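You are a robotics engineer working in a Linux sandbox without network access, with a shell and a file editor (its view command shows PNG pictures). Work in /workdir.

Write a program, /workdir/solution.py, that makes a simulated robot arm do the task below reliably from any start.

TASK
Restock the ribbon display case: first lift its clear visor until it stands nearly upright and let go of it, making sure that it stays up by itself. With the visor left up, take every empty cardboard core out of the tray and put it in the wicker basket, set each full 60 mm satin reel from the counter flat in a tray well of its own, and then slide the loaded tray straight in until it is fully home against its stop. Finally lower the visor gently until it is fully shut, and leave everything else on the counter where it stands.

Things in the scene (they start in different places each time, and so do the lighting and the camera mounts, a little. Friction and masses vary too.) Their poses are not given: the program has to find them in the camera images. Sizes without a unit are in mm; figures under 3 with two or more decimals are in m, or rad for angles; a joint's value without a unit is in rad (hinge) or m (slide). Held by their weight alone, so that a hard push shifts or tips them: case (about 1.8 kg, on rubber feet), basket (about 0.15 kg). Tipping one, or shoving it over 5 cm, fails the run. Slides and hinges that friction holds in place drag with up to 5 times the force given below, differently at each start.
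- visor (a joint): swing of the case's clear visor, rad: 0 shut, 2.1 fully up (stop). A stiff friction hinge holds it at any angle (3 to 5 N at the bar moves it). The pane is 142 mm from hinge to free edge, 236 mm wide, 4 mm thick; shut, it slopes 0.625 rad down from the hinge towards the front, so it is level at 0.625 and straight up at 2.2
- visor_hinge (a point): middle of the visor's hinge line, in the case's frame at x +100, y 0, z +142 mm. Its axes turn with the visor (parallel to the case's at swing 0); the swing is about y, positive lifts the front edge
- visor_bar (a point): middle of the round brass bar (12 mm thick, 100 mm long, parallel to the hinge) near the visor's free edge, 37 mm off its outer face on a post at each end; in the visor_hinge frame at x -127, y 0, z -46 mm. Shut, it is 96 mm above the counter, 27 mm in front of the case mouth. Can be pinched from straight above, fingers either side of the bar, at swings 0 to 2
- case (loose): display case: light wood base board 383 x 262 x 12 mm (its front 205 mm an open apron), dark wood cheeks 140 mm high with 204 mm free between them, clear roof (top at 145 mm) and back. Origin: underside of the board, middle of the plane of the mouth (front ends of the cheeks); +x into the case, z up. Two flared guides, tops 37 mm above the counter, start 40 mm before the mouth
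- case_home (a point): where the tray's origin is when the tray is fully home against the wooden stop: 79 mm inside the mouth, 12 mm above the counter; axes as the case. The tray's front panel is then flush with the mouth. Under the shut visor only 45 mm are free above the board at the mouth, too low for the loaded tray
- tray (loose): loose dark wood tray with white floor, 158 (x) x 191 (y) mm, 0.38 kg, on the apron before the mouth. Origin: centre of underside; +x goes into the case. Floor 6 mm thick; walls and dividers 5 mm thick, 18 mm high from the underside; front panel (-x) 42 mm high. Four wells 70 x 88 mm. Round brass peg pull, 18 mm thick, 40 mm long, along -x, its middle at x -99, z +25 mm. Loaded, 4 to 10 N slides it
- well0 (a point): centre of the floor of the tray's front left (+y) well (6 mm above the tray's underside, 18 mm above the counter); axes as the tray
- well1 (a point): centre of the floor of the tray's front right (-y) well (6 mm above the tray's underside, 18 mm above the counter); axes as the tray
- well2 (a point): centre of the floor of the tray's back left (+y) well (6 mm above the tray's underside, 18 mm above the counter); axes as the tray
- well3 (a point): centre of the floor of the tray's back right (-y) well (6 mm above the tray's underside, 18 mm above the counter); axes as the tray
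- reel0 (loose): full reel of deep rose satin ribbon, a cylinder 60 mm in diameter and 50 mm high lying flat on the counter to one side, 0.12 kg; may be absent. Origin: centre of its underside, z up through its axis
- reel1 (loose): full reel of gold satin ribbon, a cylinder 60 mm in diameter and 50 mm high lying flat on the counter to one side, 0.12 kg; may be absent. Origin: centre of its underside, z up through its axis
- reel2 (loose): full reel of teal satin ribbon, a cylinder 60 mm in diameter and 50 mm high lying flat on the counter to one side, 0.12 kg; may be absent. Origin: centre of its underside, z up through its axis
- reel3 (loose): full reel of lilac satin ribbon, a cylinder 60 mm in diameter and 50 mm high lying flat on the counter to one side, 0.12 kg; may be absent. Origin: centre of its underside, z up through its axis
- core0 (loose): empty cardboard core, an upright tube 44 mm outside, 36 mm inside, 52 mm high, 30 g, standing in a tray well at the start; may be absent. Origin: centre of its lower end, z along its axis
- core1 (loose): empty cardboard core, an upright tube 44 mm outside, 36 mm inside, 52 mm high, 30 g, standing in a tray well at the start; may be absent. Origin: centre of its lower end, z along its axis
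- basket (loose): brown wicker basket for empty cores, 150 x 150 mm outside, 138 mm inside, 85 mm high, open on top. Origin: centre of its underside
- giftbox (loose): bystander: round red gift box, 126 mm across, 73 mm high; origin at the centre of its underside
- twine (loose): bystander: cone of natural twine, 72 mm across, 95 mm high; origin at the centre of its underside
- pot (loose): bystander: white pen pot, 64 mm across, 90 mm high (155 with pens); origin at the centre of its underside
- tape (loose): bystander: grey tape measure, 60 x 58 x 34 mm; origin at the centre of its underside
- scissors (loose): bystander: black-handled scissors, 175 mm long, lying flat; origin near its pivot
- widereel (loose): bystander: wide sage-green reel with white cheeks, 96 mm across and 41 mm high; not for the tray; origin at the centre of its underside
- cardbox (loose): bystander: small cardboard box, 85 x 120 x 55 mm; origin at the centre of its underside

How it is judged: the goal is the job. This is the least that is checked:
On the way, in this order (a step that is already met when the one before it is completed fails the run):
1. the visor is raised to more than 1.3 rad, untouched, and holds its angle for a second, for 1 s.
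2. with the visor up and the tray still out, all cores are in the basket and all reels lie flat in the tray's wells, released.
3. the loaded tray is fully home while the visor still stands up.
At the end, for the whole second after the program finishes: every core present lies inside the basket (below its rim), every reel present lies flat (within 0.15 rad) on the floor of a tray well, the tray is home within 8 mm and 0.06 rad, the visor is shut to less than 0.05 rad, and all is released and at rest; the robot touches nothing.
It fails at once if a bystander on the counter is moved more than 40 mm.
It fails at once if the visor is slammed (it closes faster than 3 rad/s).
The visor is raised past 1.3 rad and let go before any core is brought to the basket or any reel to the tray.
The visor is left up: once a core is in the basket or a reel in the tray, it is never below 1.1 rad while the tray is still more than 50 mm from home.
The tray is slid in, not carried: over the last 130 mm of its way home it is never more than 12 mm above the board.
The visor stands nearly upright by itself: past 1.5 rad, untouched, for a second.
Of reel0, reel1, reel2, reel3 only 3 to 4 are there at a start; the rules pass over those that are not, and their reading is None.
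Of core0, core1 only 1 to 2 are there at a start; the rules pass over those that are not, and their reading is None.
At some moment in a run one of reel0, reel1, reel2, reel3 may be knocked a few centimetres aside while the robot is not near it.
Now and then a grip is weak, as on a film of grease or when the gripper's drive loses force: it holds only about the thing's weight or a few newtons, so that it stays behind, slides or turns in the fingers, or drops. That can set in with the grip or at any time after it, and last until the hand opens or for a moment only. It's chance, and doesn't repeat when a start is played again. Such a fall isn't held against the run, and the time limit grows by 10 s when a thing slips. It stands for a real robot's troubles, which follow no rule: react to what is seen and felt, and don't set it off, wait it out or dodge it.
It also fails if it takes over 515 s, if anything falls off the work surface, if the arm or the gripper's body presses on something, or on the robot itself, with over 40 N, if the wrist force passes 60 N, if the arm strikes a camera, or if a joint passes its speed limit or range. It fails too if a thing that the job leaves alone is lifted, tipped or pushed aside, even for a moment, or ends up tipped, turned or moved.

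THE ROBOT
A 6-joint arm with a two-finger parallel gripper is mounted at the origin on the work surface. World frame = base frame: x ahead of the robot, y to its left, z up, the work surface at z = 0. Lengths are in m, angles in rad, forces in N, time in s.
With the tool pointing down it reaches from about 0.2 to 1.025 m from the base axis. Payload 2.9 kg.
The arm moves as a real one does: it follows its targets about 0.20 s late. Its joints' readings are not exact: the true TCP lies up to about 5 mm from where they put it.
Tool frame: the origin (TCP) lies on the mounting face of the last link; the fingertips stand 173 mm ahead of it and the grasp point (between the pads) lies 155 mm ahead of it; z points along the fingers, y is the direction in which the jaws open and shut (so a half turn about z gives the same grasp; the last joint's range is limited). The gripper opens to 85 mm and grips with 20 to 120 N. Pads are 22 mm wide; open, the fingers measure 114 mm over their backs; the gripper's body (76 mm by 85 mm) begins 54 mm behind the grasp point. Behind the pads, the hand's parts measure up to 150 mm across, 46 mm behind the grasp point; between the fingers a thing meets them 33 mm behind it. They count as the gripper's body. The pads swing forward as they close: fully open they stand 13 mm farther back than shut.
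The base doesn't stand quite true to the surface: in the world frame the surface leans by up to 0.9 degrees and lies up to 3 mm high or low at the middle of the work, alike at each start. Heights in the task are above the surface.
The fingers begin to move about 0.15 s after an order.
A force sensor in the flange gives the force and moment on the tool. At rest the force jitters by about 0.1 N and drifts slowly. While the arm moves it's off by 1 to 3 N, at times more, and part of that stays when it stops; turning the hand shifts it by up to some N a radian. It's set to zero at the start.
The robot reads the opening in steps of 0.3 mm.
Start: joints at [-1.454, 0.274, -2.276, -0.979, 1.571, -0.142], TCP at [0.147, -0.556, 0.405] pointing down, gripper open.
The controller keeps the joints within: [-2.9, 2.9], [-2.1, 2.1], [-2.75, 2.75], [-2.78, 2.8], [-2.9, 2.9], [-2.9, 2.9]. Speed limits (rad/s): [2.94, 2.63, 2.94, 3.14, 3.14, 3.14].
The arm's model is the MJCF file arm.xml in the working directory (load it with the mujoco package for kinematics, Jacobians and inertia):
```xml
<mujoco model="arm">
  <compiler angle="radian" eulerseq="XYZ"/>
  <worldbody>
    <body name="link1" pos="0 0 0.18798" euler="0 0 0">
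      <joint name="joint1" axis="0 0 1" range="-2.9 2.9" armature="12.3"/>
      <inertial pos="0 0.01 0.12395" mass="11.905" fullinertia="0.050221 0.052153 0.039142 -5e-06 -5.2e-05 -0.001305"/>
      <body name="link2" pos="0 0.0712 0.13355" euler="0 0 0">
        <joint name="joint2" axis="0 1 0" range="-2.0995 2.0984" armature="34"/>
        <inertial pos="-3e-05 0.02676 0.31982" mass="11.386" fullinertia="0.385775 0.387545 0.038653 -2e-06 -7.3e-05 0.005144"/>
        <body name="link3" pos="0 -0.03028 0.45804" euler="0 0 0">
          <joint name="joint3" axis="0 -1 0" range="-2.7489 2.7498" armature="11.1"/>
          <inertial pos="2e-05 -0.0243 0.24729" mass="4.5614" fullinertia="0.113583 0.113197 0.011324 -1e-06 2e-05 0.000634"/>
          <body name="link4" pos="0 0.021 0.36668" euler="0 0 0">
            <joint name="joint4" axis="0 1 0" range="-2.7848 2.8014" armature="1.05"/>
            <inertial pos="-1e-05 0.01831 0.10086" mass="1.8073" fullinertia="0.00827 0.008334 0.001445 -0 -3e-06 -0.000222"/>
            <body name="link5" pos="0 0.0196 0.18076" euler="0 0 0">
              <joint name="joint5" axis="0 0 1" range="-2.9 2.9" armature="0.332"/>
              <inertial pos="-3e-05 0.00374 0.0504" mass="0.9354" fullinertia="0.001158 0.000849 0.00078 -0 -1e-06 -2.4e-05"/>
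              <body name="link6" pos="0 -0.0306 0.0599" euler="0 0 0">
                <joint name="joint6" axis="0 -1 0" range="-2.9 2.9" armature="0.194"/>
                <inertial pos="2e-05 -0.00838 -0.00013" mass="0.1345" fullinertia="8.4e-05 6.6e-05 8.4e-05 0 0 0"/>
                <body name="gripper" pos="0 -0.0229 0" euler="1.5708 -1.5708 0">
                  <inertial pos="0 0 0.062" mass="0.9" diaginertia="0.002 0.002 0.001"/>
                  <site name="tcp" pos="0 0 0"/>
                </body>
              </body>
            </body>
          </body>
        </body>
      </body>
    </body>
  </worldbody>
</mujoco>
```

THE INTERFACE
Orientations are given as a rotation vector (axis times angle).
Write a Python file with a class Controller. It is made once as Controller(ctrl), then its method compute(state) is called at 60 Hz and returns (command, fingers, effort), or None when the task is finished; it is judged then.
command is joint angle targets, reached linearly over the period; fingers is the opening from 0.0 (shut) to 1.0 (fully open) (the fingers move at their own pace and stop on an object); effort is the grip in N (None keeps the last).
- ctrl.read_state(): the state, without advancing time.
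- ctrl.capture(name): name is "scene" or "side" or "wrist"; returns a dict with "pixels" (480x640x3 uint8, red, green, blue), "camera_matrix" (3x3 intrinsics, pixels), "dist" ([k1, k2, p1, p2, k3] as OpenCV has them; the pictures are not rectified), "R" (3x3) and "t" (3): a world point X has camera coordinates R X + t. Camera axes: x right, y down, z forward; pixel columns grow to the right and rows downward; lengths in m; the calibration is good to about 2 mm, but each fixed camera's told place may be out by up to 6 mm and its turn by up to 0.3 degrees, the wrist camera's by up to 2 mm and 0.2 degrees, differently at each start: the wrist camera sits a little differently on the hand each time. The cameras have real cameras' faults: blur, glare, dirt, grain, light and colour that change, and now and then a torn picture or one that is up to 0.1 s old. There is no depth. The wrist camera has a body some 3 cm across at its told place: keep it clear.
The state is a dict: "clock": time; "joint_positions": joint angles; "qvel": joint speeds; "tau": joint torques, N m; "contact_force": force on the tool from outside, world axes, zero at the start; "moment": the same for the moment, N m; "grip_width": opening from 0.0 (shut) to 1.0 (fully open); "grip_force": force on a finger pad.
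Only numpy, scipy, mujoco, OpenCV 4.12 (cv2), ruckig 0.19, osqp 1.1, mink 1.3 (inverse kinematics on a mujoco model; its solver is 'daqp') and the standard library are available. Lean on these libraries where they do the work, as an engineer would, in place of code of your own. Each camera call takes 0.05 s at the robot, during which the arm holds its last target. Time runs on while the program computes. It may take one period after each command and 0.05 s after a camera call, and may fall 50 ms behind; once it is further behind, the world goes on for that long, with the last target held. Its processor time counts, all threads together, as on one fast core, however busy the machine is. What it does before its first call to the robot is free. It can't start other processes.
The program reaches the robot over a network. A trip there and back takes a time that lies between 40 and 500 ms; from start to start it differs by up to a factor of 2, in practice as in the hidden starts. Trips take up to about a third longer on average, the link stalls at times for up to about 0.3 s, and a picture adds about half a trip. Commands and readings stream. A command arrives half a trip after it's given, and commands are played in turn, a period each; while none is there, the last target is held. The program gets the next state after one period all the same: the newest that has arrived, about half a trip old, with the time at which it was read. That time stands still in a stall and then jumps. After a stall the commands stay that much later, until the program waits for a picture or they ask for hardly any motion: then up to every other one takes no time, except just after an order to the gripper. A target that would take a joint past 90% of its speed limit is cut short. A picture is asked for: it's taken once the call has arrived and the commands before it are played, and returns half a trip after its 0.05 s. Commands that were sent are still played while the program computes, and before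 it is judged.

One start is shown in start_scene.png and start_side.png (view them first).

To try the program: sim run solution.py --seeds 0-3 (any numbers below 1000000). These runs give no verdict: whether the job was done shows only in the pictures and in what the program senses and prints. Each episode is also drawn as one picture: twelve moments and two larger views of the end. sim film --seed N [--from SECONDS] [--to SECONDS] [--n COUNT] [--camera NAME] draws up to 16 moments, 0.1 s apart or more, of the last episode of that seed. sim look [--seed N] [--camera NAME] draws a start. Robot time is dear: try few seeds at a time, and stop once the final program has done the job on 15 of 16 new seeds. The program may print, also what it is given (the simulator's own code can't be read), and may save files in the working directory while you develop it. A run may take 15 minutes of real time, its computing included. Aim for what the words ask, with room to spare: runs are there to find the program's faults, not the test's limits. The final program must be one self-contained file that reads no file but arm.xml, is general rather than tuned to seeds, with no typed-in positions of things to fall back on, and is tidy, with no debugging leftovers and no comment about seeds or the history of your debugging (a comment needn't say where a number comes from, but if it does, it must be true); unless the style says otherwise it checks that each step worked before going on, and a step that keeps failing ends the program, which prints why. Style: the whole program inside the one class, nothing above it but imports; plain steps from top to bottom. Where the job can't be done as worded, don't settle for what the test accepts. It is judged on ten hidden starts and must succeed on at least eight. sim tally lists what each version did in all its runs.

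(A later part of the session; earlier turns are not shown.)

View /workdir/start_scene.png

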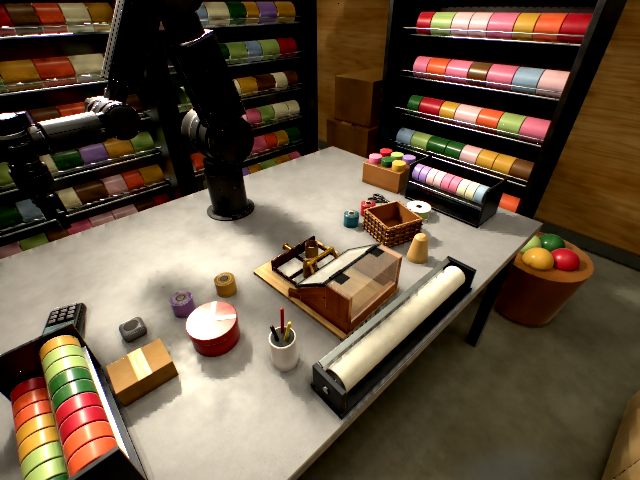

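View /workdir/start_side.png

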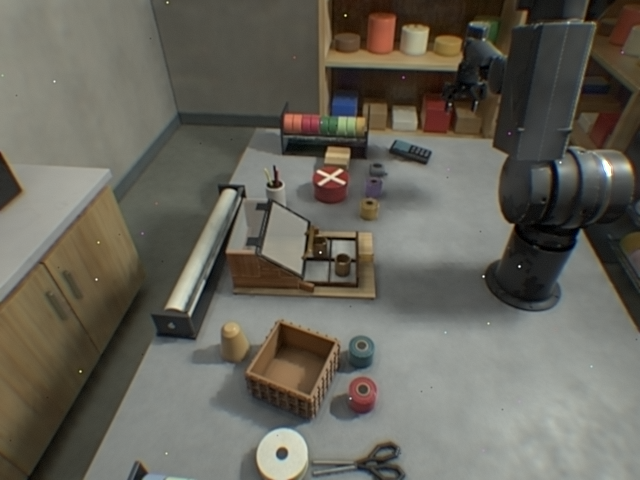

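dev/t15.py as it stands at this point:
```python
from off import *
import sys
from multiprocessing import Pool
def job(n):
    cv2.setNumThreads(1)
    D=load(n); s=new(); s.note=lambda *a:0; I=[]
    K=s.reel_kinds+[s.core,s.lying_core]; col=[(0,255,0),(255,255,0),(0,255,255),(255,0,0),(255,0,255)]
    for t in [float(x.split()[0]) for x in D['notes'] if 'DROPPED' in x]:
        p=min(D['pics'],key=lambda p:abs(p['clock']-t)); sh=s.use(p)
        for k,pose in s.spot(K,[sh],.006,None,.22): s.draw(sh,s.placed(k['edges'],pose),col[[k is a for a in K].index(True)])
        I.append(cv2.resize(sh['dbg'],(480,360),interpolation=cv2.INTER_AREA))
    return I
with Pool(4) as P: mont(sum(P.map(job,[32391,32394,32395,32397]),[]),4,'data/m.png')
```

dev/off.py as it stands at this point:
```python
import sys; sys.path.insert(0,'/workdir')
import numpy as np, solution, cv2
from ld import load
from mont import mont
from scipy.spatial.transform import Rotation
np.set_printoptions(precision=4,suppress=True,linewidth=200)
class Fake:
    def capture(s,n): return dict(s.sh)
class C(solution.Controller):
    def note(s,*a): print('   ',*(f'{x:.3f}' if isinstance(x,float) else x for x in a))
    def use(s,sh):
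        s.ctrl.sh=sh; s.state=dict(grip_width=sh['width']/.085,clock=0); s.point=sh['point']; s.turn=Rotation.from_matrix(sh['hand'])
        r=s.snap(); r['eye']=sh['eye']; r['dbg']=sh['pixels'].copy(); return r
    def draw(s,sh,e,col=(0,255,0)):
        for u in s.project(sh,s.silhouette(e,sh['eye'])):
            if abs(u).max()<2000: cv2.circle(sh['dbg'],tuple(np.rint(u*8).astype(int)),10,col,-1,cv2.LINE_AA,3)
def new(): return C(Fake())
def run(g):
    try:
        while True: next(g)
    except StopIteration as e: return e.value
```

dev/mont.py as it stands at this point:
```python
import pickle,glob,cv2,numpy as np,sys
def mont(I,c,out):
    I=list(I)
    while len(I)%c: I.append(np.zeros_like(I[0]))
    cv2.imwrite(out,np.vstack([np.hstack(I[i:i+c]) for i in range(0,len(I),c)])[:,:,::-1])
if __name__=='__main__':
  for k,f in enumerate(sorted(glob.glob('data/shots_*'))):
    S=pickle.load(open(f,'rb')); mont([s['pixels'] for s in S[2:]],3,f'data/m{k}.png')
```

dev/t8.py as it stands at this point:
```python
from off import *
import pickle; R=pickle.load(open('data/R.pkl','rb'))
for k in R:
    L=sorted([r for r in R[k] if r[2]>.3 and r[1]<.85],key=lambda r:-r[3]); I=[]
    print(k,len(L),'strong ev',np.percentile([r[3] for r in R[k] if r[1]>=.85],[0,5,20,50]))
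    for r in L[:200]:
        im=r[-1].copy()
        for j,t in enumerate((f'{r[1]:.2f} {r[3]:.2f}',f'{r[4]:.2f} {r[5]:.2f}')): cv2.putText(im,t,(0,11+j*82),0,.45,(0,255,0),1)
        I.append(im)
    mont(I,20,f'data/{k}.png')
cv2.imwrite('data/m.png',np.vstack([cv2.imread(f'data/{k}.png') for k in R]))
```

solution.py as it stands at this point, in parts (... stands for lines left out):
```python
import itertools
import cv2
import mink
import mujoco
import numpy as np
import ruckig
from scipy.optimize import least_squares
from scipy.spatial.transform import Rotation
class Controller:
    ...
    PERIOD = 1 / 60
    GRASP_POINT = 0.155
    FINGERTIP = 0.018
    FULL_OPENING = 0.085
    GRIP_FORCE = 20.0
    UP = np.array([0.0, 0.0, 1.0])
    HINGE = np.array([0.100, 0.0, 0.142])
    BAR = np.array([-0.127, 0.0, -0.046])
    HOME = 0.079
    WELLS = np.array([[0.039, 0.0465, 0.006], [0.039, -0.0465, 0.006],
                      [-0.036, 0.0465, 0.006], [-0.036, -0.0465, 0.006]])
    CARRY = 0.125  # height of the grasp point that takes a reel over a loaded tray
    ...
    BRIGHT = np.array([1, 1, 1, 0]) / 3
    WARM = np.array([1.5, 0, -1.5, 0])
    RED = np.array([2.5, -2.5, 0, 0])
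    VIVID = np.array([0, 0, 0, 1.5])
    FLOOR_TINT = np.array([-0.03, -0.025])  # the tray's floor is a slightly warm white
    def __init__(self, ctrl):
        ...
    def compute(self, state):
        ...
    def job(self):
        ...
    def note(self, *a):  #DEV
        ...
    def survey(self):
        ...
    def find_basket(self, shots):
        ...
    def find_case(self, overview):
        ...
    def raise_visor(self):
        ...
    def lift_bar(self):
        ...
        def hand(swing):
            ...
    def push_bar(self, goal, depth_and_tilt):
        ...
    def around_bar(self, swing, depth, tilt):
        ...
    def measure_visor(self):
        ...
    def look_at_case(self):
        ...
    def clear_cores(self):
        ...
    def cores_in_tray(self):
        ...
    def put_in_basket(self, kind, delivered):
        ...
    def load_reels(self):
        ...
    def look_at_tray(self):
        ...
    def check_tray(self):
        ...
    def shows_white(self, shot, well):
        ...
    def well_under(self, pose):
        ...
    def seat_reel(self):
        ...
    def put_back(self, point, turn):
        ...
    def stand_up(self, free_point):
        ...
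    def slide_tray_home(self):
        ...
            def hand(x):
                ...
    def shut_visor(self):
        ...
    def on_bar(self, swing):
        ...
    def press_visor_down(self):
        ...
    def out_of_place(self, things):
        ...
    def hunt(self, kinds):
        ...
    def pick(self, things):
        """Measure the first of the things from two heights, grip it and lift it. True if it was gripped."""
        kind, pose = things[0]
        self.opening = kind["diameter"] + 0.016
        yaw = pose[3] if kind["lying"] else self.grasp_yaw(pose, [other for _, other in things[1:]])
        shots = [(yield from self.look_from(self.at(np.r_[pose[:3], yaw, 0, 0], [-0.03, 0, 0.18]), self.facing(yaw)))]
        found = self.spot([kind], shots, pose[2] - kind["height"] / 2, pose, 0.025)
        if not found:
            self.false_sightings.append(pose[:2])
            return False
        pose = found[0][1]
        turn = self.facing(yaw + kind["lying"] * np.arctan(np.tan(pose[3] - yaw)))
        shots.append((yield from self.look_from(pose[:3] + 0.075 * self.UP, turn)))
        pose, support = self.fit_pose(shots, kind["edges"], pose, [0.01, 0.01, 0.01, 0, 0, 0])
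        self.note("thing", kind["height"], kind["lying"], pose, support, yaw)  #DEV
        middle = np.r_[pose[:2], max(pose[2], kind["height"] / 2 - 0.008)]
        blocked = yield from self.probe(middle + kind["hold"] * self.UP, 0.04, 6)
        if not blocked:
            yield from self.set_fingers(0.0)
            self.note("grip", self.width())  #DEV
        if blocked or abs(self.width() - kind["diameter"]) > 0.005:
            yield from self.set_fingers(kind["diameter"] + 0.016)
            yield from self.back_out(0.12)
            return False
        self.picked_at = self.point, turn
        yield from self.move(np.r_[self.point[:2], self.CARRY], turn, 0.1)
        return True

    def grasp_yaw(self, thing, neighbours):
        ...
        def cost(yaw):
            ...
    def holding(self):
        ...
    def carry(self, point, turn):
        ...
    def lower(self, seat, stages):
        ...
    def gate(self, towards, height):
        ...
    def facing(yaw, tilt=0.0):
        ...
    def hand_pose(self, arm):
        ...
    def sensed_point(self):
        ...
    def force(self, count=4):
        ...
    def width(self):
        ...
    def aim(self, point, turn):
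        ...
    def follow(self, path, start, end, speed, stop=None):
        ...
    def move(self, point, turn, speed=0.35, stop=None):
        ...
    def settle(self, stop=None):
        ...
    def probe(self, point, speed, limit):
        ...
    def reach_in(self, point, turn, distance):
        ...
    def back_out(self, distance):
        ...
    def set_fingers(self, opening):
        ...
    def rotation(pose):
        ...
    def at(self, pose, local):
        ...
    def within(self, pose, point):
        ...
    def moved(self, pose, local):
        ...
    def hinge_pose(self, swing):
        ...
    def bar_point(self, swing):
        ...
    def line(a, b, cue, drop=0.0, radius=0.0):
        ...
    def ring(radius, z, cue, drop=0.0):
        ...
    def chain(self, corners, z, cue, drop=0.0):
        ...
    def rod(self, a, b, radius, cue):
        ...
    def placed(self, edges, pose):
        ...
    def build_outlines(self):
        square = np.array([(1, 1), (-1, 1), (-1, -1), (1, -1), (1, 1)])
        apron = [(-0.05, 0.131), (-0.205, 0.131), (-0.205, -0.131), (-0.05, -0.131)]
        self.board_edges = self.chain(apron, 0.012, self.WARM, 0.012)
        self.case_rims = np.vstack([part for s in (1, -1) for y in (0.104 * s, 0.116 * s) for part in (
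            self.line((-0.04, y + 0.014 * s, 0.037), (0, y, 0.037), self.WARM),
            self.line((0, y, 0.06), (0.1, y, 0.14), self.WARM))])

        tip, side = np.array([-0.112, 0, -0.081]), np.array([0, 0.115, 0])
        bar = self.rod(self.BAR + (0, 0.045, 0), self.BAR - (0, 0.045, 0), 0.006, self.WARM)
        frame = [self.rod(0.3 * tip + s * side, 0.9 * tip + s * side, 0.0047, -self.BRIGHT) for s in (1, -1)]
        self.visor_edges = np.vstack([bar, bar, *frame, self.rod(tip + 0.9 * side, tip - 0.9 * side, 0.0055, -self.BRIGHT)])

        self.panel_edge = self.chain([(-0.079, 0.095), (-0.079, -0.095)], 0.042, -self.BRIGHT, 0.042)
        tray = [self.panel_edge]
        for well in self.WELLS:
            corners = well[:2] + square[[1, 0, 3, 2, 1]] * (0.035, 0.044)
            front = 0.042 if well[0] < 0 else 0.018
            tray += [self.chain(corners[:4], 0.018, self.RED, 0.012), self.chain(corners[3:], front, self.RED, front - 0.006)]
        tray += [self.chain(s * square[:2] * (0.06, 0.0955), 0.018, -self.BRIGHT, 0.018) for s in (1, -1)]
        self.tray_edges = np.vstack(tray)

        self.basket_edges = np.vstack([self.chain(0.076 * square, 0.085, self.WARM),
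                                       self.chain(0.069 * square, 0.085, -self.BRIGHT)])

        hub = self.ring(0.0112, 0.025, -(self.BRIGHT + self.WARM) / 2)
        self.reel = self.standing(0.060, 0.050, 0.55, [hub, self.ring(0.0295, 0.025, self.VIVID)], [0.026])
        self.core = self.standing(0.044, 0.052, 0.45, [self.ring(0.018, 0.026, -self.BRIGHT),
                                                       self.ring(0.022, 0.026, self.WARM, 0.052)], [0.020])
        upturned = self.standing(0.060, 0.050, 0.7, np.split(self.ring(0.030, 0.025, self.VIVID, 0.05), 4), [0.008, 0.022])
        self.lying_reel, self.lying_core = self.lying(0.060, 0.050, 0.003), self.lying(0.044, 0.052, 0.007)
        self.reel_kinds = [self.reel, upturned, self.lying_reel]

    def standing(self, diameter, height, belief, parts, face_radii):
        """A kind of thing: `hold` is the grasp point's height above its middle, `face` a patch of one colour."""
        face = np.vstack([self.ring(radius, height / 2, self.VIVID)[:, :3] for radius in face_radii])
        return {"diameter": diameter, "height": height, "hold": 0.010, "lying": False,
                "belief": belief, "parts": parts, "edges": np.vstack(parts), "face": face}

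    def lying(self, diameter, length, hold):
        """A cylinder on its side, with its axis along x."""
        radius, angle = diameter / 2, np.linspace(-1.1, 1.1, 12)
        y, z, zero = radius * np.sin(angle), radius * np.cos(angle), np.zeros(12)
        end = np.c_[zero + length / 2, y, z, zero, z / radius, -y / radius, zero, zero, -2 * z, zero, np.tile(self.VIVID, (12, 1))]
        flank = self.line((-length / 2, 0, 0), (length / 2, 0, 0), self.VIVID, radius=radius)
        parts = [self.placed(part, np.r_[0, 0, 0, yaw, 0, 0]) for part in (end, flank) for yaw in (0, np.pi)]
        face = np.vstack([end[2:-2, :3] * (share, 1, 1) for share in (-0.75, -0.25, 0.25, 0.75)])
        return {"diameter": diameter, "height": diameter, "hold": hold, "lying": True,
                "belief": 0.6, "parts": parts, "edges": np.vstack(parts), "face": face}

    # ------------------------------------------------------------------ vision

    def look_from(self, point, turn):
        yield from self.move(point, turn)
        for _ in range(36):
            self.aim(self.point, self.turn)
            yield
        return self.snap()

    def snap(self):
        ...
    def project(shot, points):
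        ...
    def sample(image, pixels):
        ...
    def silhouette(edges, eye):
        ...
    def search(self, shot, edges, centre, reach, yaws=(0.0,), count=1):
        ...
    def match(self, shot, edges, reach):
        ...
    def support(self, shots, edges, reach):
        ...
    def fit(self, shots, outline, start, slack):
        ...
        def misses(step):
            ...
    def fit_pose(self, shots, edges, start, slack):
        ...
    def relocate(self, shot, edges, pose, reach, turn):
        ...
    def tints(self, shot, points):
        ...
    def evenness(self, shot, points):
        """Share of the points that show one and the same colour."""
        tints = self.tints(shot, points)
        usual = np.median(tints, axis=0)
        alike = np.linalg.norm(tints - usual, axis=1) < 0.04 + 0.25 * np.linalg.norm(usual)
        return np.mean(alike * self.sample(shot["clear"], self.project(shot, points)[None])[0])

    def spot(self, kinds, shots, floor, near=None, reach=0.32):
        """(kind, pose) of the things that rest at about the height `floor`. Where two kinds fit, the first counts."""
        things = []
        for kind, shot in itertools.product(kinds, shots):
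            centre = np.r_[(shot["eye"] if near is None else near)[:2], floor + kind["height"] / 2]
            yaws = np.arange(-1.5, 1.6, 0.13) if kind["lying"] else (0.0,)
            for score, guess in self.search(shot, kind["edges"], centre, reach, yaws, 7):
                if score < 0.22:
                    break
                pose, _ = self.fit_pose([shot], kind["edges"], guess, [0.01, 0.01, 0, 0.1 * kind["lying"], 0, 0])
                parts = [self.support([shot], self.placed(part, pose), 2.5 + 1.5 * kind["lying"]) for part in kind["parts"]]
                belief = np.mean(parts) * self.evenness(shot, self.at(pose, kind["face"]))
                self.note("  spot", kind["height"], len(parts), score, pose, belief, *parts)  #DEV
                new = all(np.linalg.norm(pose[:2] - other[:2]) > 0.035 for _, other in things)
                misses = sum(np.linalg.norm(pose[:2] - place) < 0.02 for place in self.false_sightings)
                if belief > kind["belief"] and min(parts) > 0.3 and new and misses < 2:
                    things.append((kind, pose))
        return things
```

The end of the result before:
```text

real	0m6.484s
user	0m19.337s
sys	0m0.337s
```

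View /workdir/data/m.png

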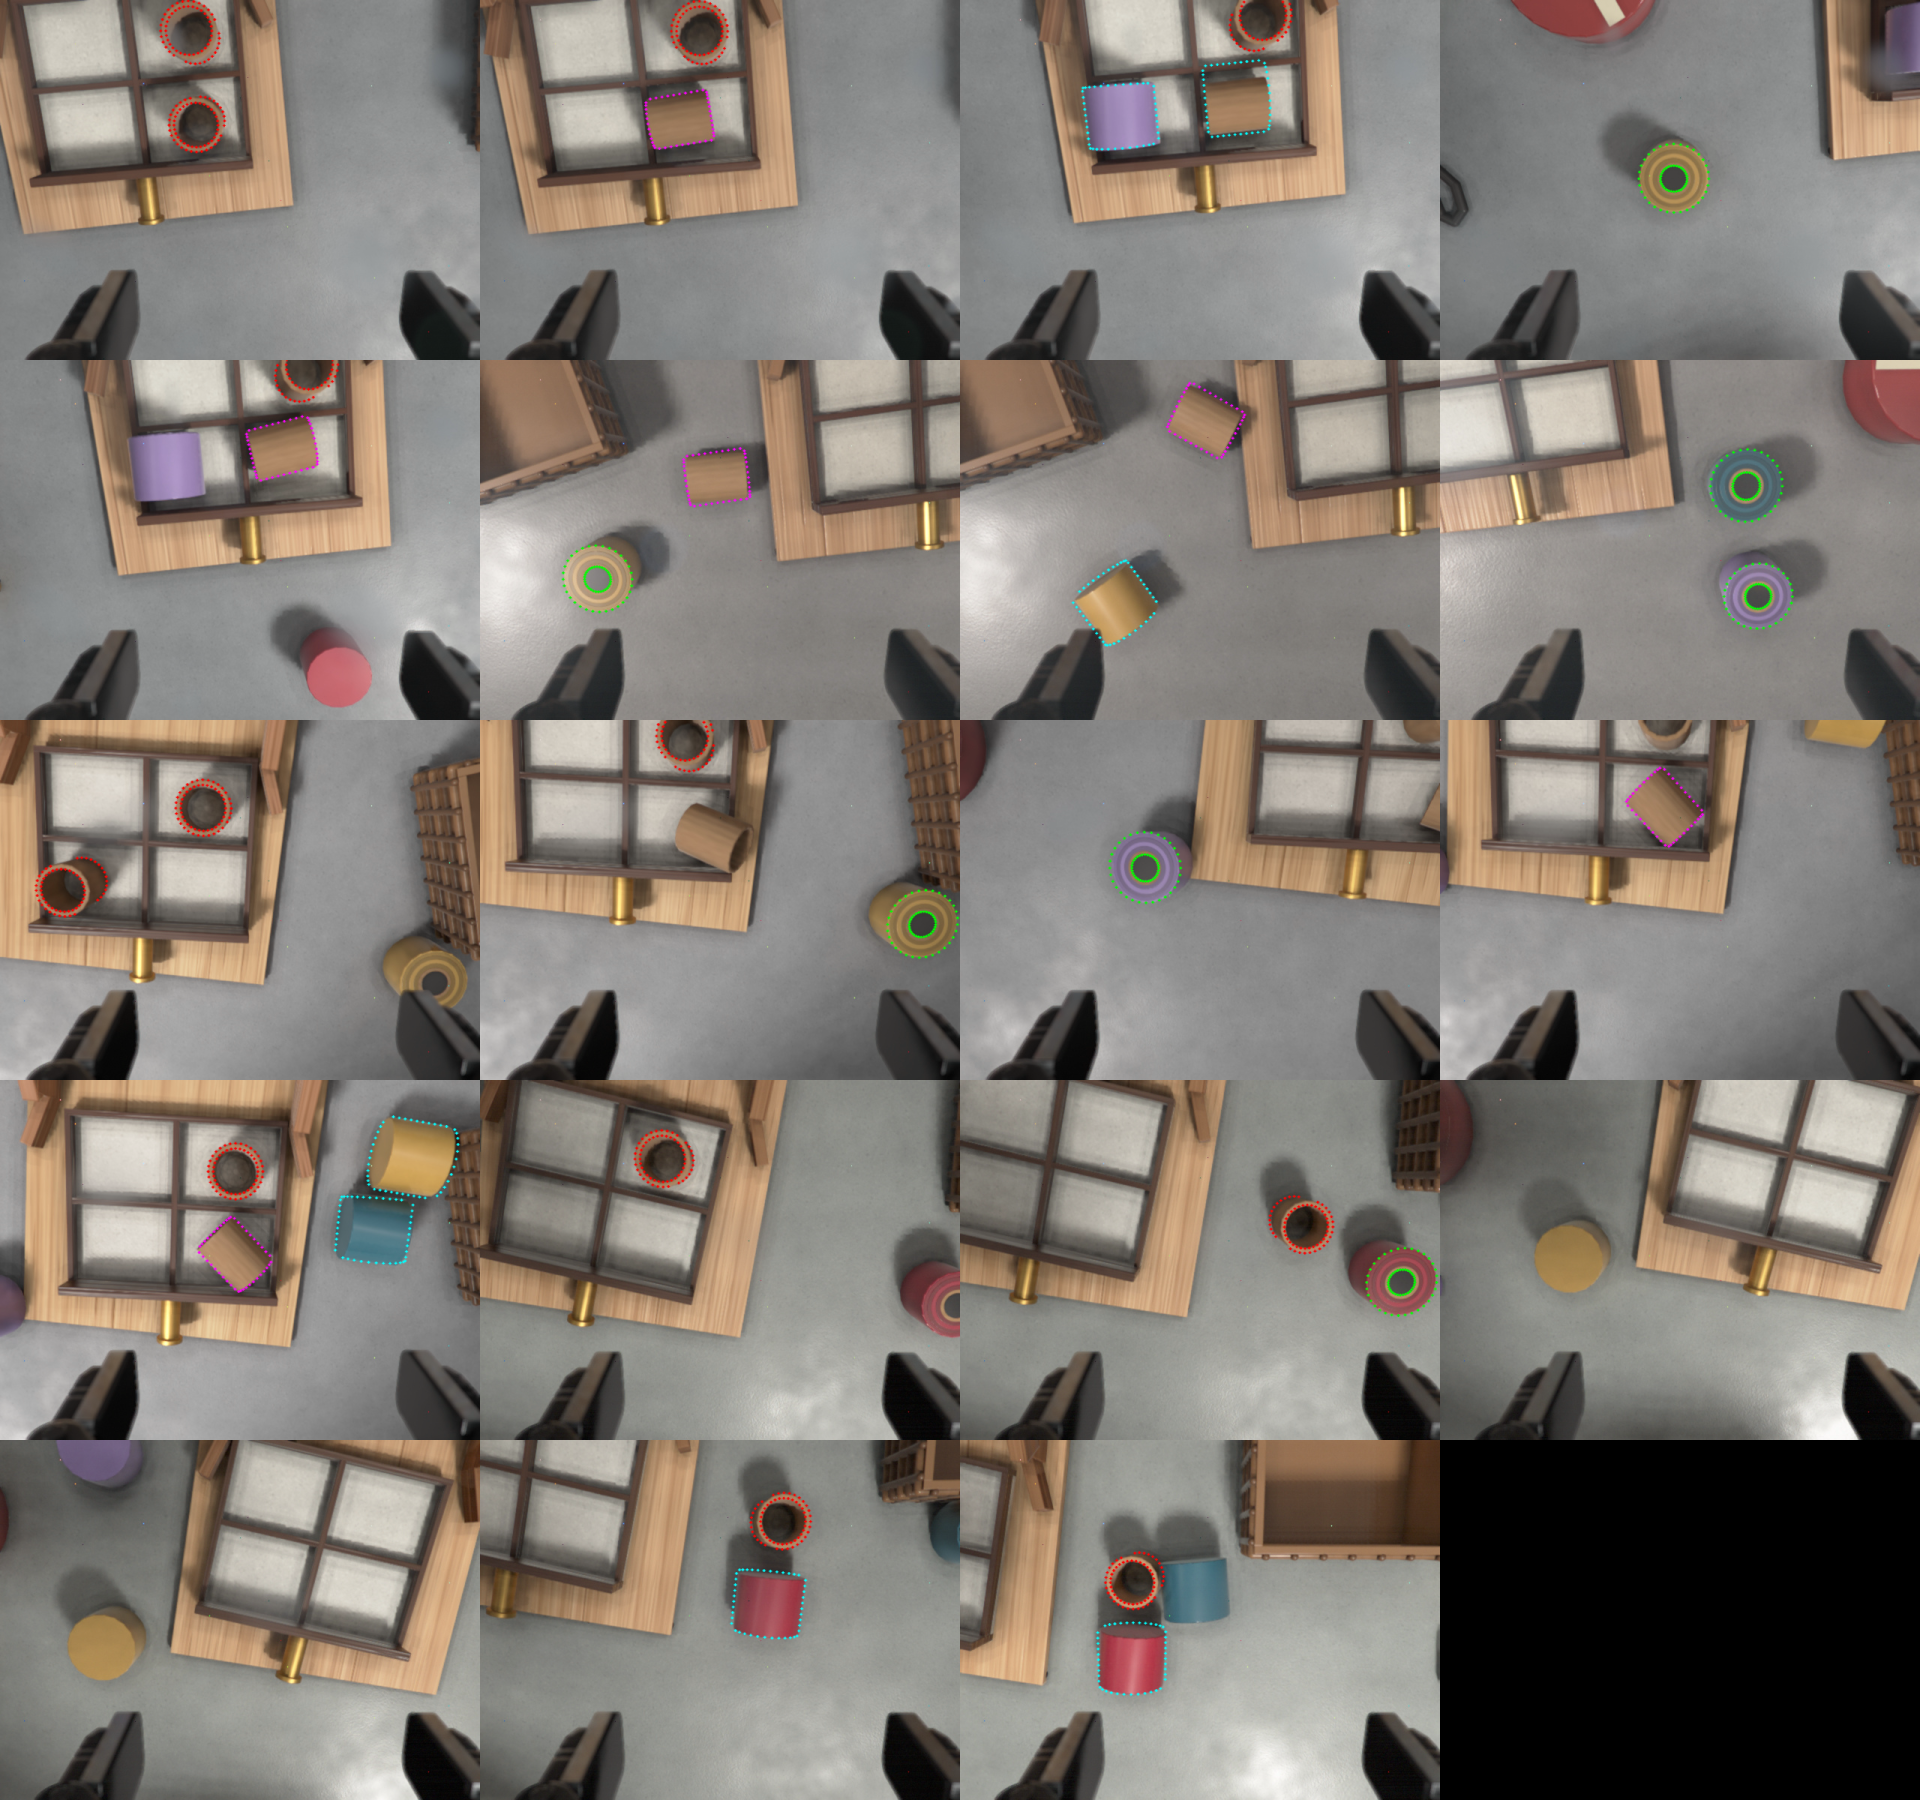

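```bash
cd /workdir && python - <<'E'
s=open('solution.py').read()
def sub(a,b,new):
    global s
    i=s.index(a); j=s.index(b,i); s=s[:i]+new+s[j:]
def rep(a,b):
    global s
    assert s.count(a)==1,(a,s.count(a)); s=s.replace(a,b)
sub("                pose, _ = self.fit_pose([shot], kind","                belief =",'''                edges = self.in_own_colour(kind, shot, guess)
                pose, _ = self.fit_pose([shot], edges, guess, kind["slack"])
                parts = [self.support([shot], part, 2.5) for part in np.split(self.placed(edges, pose), kind["parts"])]
''')
rep("    def spot(self,",'''    def in_own_colour(self, kind, shot, pose):
        """The kind's outline, with the colour that the thing shows at `pose` as the cue instead of saturation."""
        colour = np.cumsum(np.r_[0, np.median(self.tints(shot, self.at(pose, kind["face"])), axis=0)])
        colour -= colour.mean()
        edges = kind["edges"].copy()
        edges[edges[:, 13] > 0, 10:] = np.r_[2 * colour / max(np.linalg.norm(colour), 0.15), 0]
        return edges

    def spot(self,''')
rep('''self.fit_pose(shots, kind["edges"], pose, [0.01, 0.01, 0.01, 0, 0, 0])''','''self.fit_pose(shots, self.in_own_colour(kind, shots[0], pose), pose, [0.01, 0.01, 0.01, 0, 0, 0])''')
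sub("        hub = self.ring(","    # ------------------------------------------------------------------ vision",'''        hub = self.ring(0.0112, 0.025, -(self.BRIGHT + self.WARM) / 2)
        bore = self.ring(0.018, 0.026, -self.BRIGHT)
        self.reel = self.standing(0.060, 0.050, 0.55, [hub, self.ring(0.0295, 0.025, self.VIVID)], [0.026])
        self.core = self.standing(0.044, 0.052, 0.45, [bore, self.ring(0.022, 0.026, self.WARM, 0.052)], [0.020])
        upturned = self.standing(0.060, 0.050, 0.7, [self.ring(0.030, 0.025, self.VIVID, 0.05)], [0.008, 0.022])
        upturned.update(parts=4, slack=[0.01, 0.01, 0.004, 0, 0, 0])
        self.lying_reel, self.lying_core = self.lying(0.060, 0.050, 0.003), self.lying(0.044, 0.052, 0.007)
        self.reel_kinds = [self.reel, upturned, self.lying_reel]

    def standing(self, diameter, height, belief, rings, face_radii):
        """A kind of thing. `hold`: height of the grasp point above its middle. `face`: points of one colour.
        `parts`: how many pieces of the outline must each be seen. `belief`: the least that counts as a sighting.
        """
        face = np.vstack([self.ring(radius, height / 2, self.VIVID)[:, :3] for radius in face_radii])
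        return {"diameter": diameter, "height": height, "hold": 0.010, "lying": False, "edges": np.vstack(rings),
                "face": face, "parts": 2, "belief": belief, "slack": [0.01, 0.01, 0, 0, 0, 0]}

    def lying(self, diameter, length, hold):
        """The kind of a cylinder on its side, with its axis along x."""
        radius, angle = diameter / 2, np.linspace(-1.1, 1.1, 10)
        y, z, o = radius * np.sin(angle), radius * np.cos(angle), np.zeros(10)
        end = np.c_[o + length / 2, y, z, o, z / radius, -y / radius, o, o, -2 * z, o, np.tile(self.VIVID, (10, 1))]
        edges = np.vstack([end, self.placed(end, np.r_[0, 0, 0, np.pi, 0, 0]),
                           self.rod((-0.024, 0, 0), (0.024, 0, 0), radius, self.VIVID)])
        face = np.vstack([end[1:-1, :3] * (share, 1, 1) for share in (-0.75, -0.25, 0.25, 0.75)])
        return {"diameter": diameter, "height": diameter, "hold": hold, "lying": True, "edges": edges,
                "face": face, "parts": 4, "belief": 0.6, "slack": [0.01, 0.01, 0.004, 0.1, 0, 0]}

''')
open('solution.py','w').write(s)
E
time python dev/t15.py
cat > dev/t16.py <<'E'
from off import *
import sys,re
from multiprocessing import Pool
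def job(n):
    cv2.setNumThreads(1)
    D=load(n); s=new(); R=[]; cur=[]
    s.note=lambda *a:cur.append(a)
    K=s.reel_kinds+[s.core,s.lying_core]
    for p in D['pics']:
        if p['point'][2]<.24 or p['width']<.08 or p['clock']>175 or (p['point'][0]>.6) : continue
        sh=s.use(p); tray=abs(p['point'][1])<.2
        for ki,k in enumerate(K):
            cur.clear(); s.spot([k],[sh],.015 if tray else 0.,None,.22)
            for a in cur:
                if a[5]>.3:
                    u=s.project(sh,a[4][:3]); r=int(.05*605/(sh['eye'][2]-.04))
                    R.append((n,p['clock'],ki,a[3],a[4],a[5],min(a[6:]),cv2.resize(cv2.getRectSubPix(p['pixels'],(2*r,2*r),tuple(u.astype(float))),(96,96))))
    return R
with Pool(4) as P: R=sum(P.map(job,[9592,9596,9595,9593,5611,5614,5616,5617,15346,15347,15348,15349]),[])
import pickle; pickle.dump(R,open('data/R.pkl','wb'))
E
time python dev/t16.py
cat > dev/t17.py <<'E'
import pickle,cv2,numpy as np
from mont import mont
R=pickle.load(open('data/R.pkl','rb')); I=[]
st=[r for r in R if r[2]==0 and r[5]>.55 and r[6]>.3]
for k in range(5):
    A=[r for r in R if r[2]==k and r[6]>.2]
    if k: A=[r for r in A if not any(q[:2]==r[:2] and np.linalg.norm(q[4][:2]-r[4][:2])<.035 for q in st)]
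    A.sort(key=lambda r:r[5]); print(k,len(A))
    A=A[:60] if k in(0,3) else A[-40:]
    for r in A:
        im=r[7].copy(); cv2.putText(im,f'{k} {r[5]:.2f} {r[6]:.2f}',(1,12),0,.42,(255,255,0),1); cv2.putText(im,f'{r[3]:.2f}',(1,92),0,.42,(255,255,0),1); I.append(im)
    while len(I)%20: I.append(0*I[0])
mont(I,20,'data/m0.png')
E
python dev/t17.py
```

View /workdir/data/m.png

View /workdir/data/m0.png

```text
0 174
1 30
2 52
3 157
4 75

real	0m7.342s
user	0m19.713s
sys	0m0.336s

real	0m46.874s
user	2m55.528s
sys	0m0.624s
```

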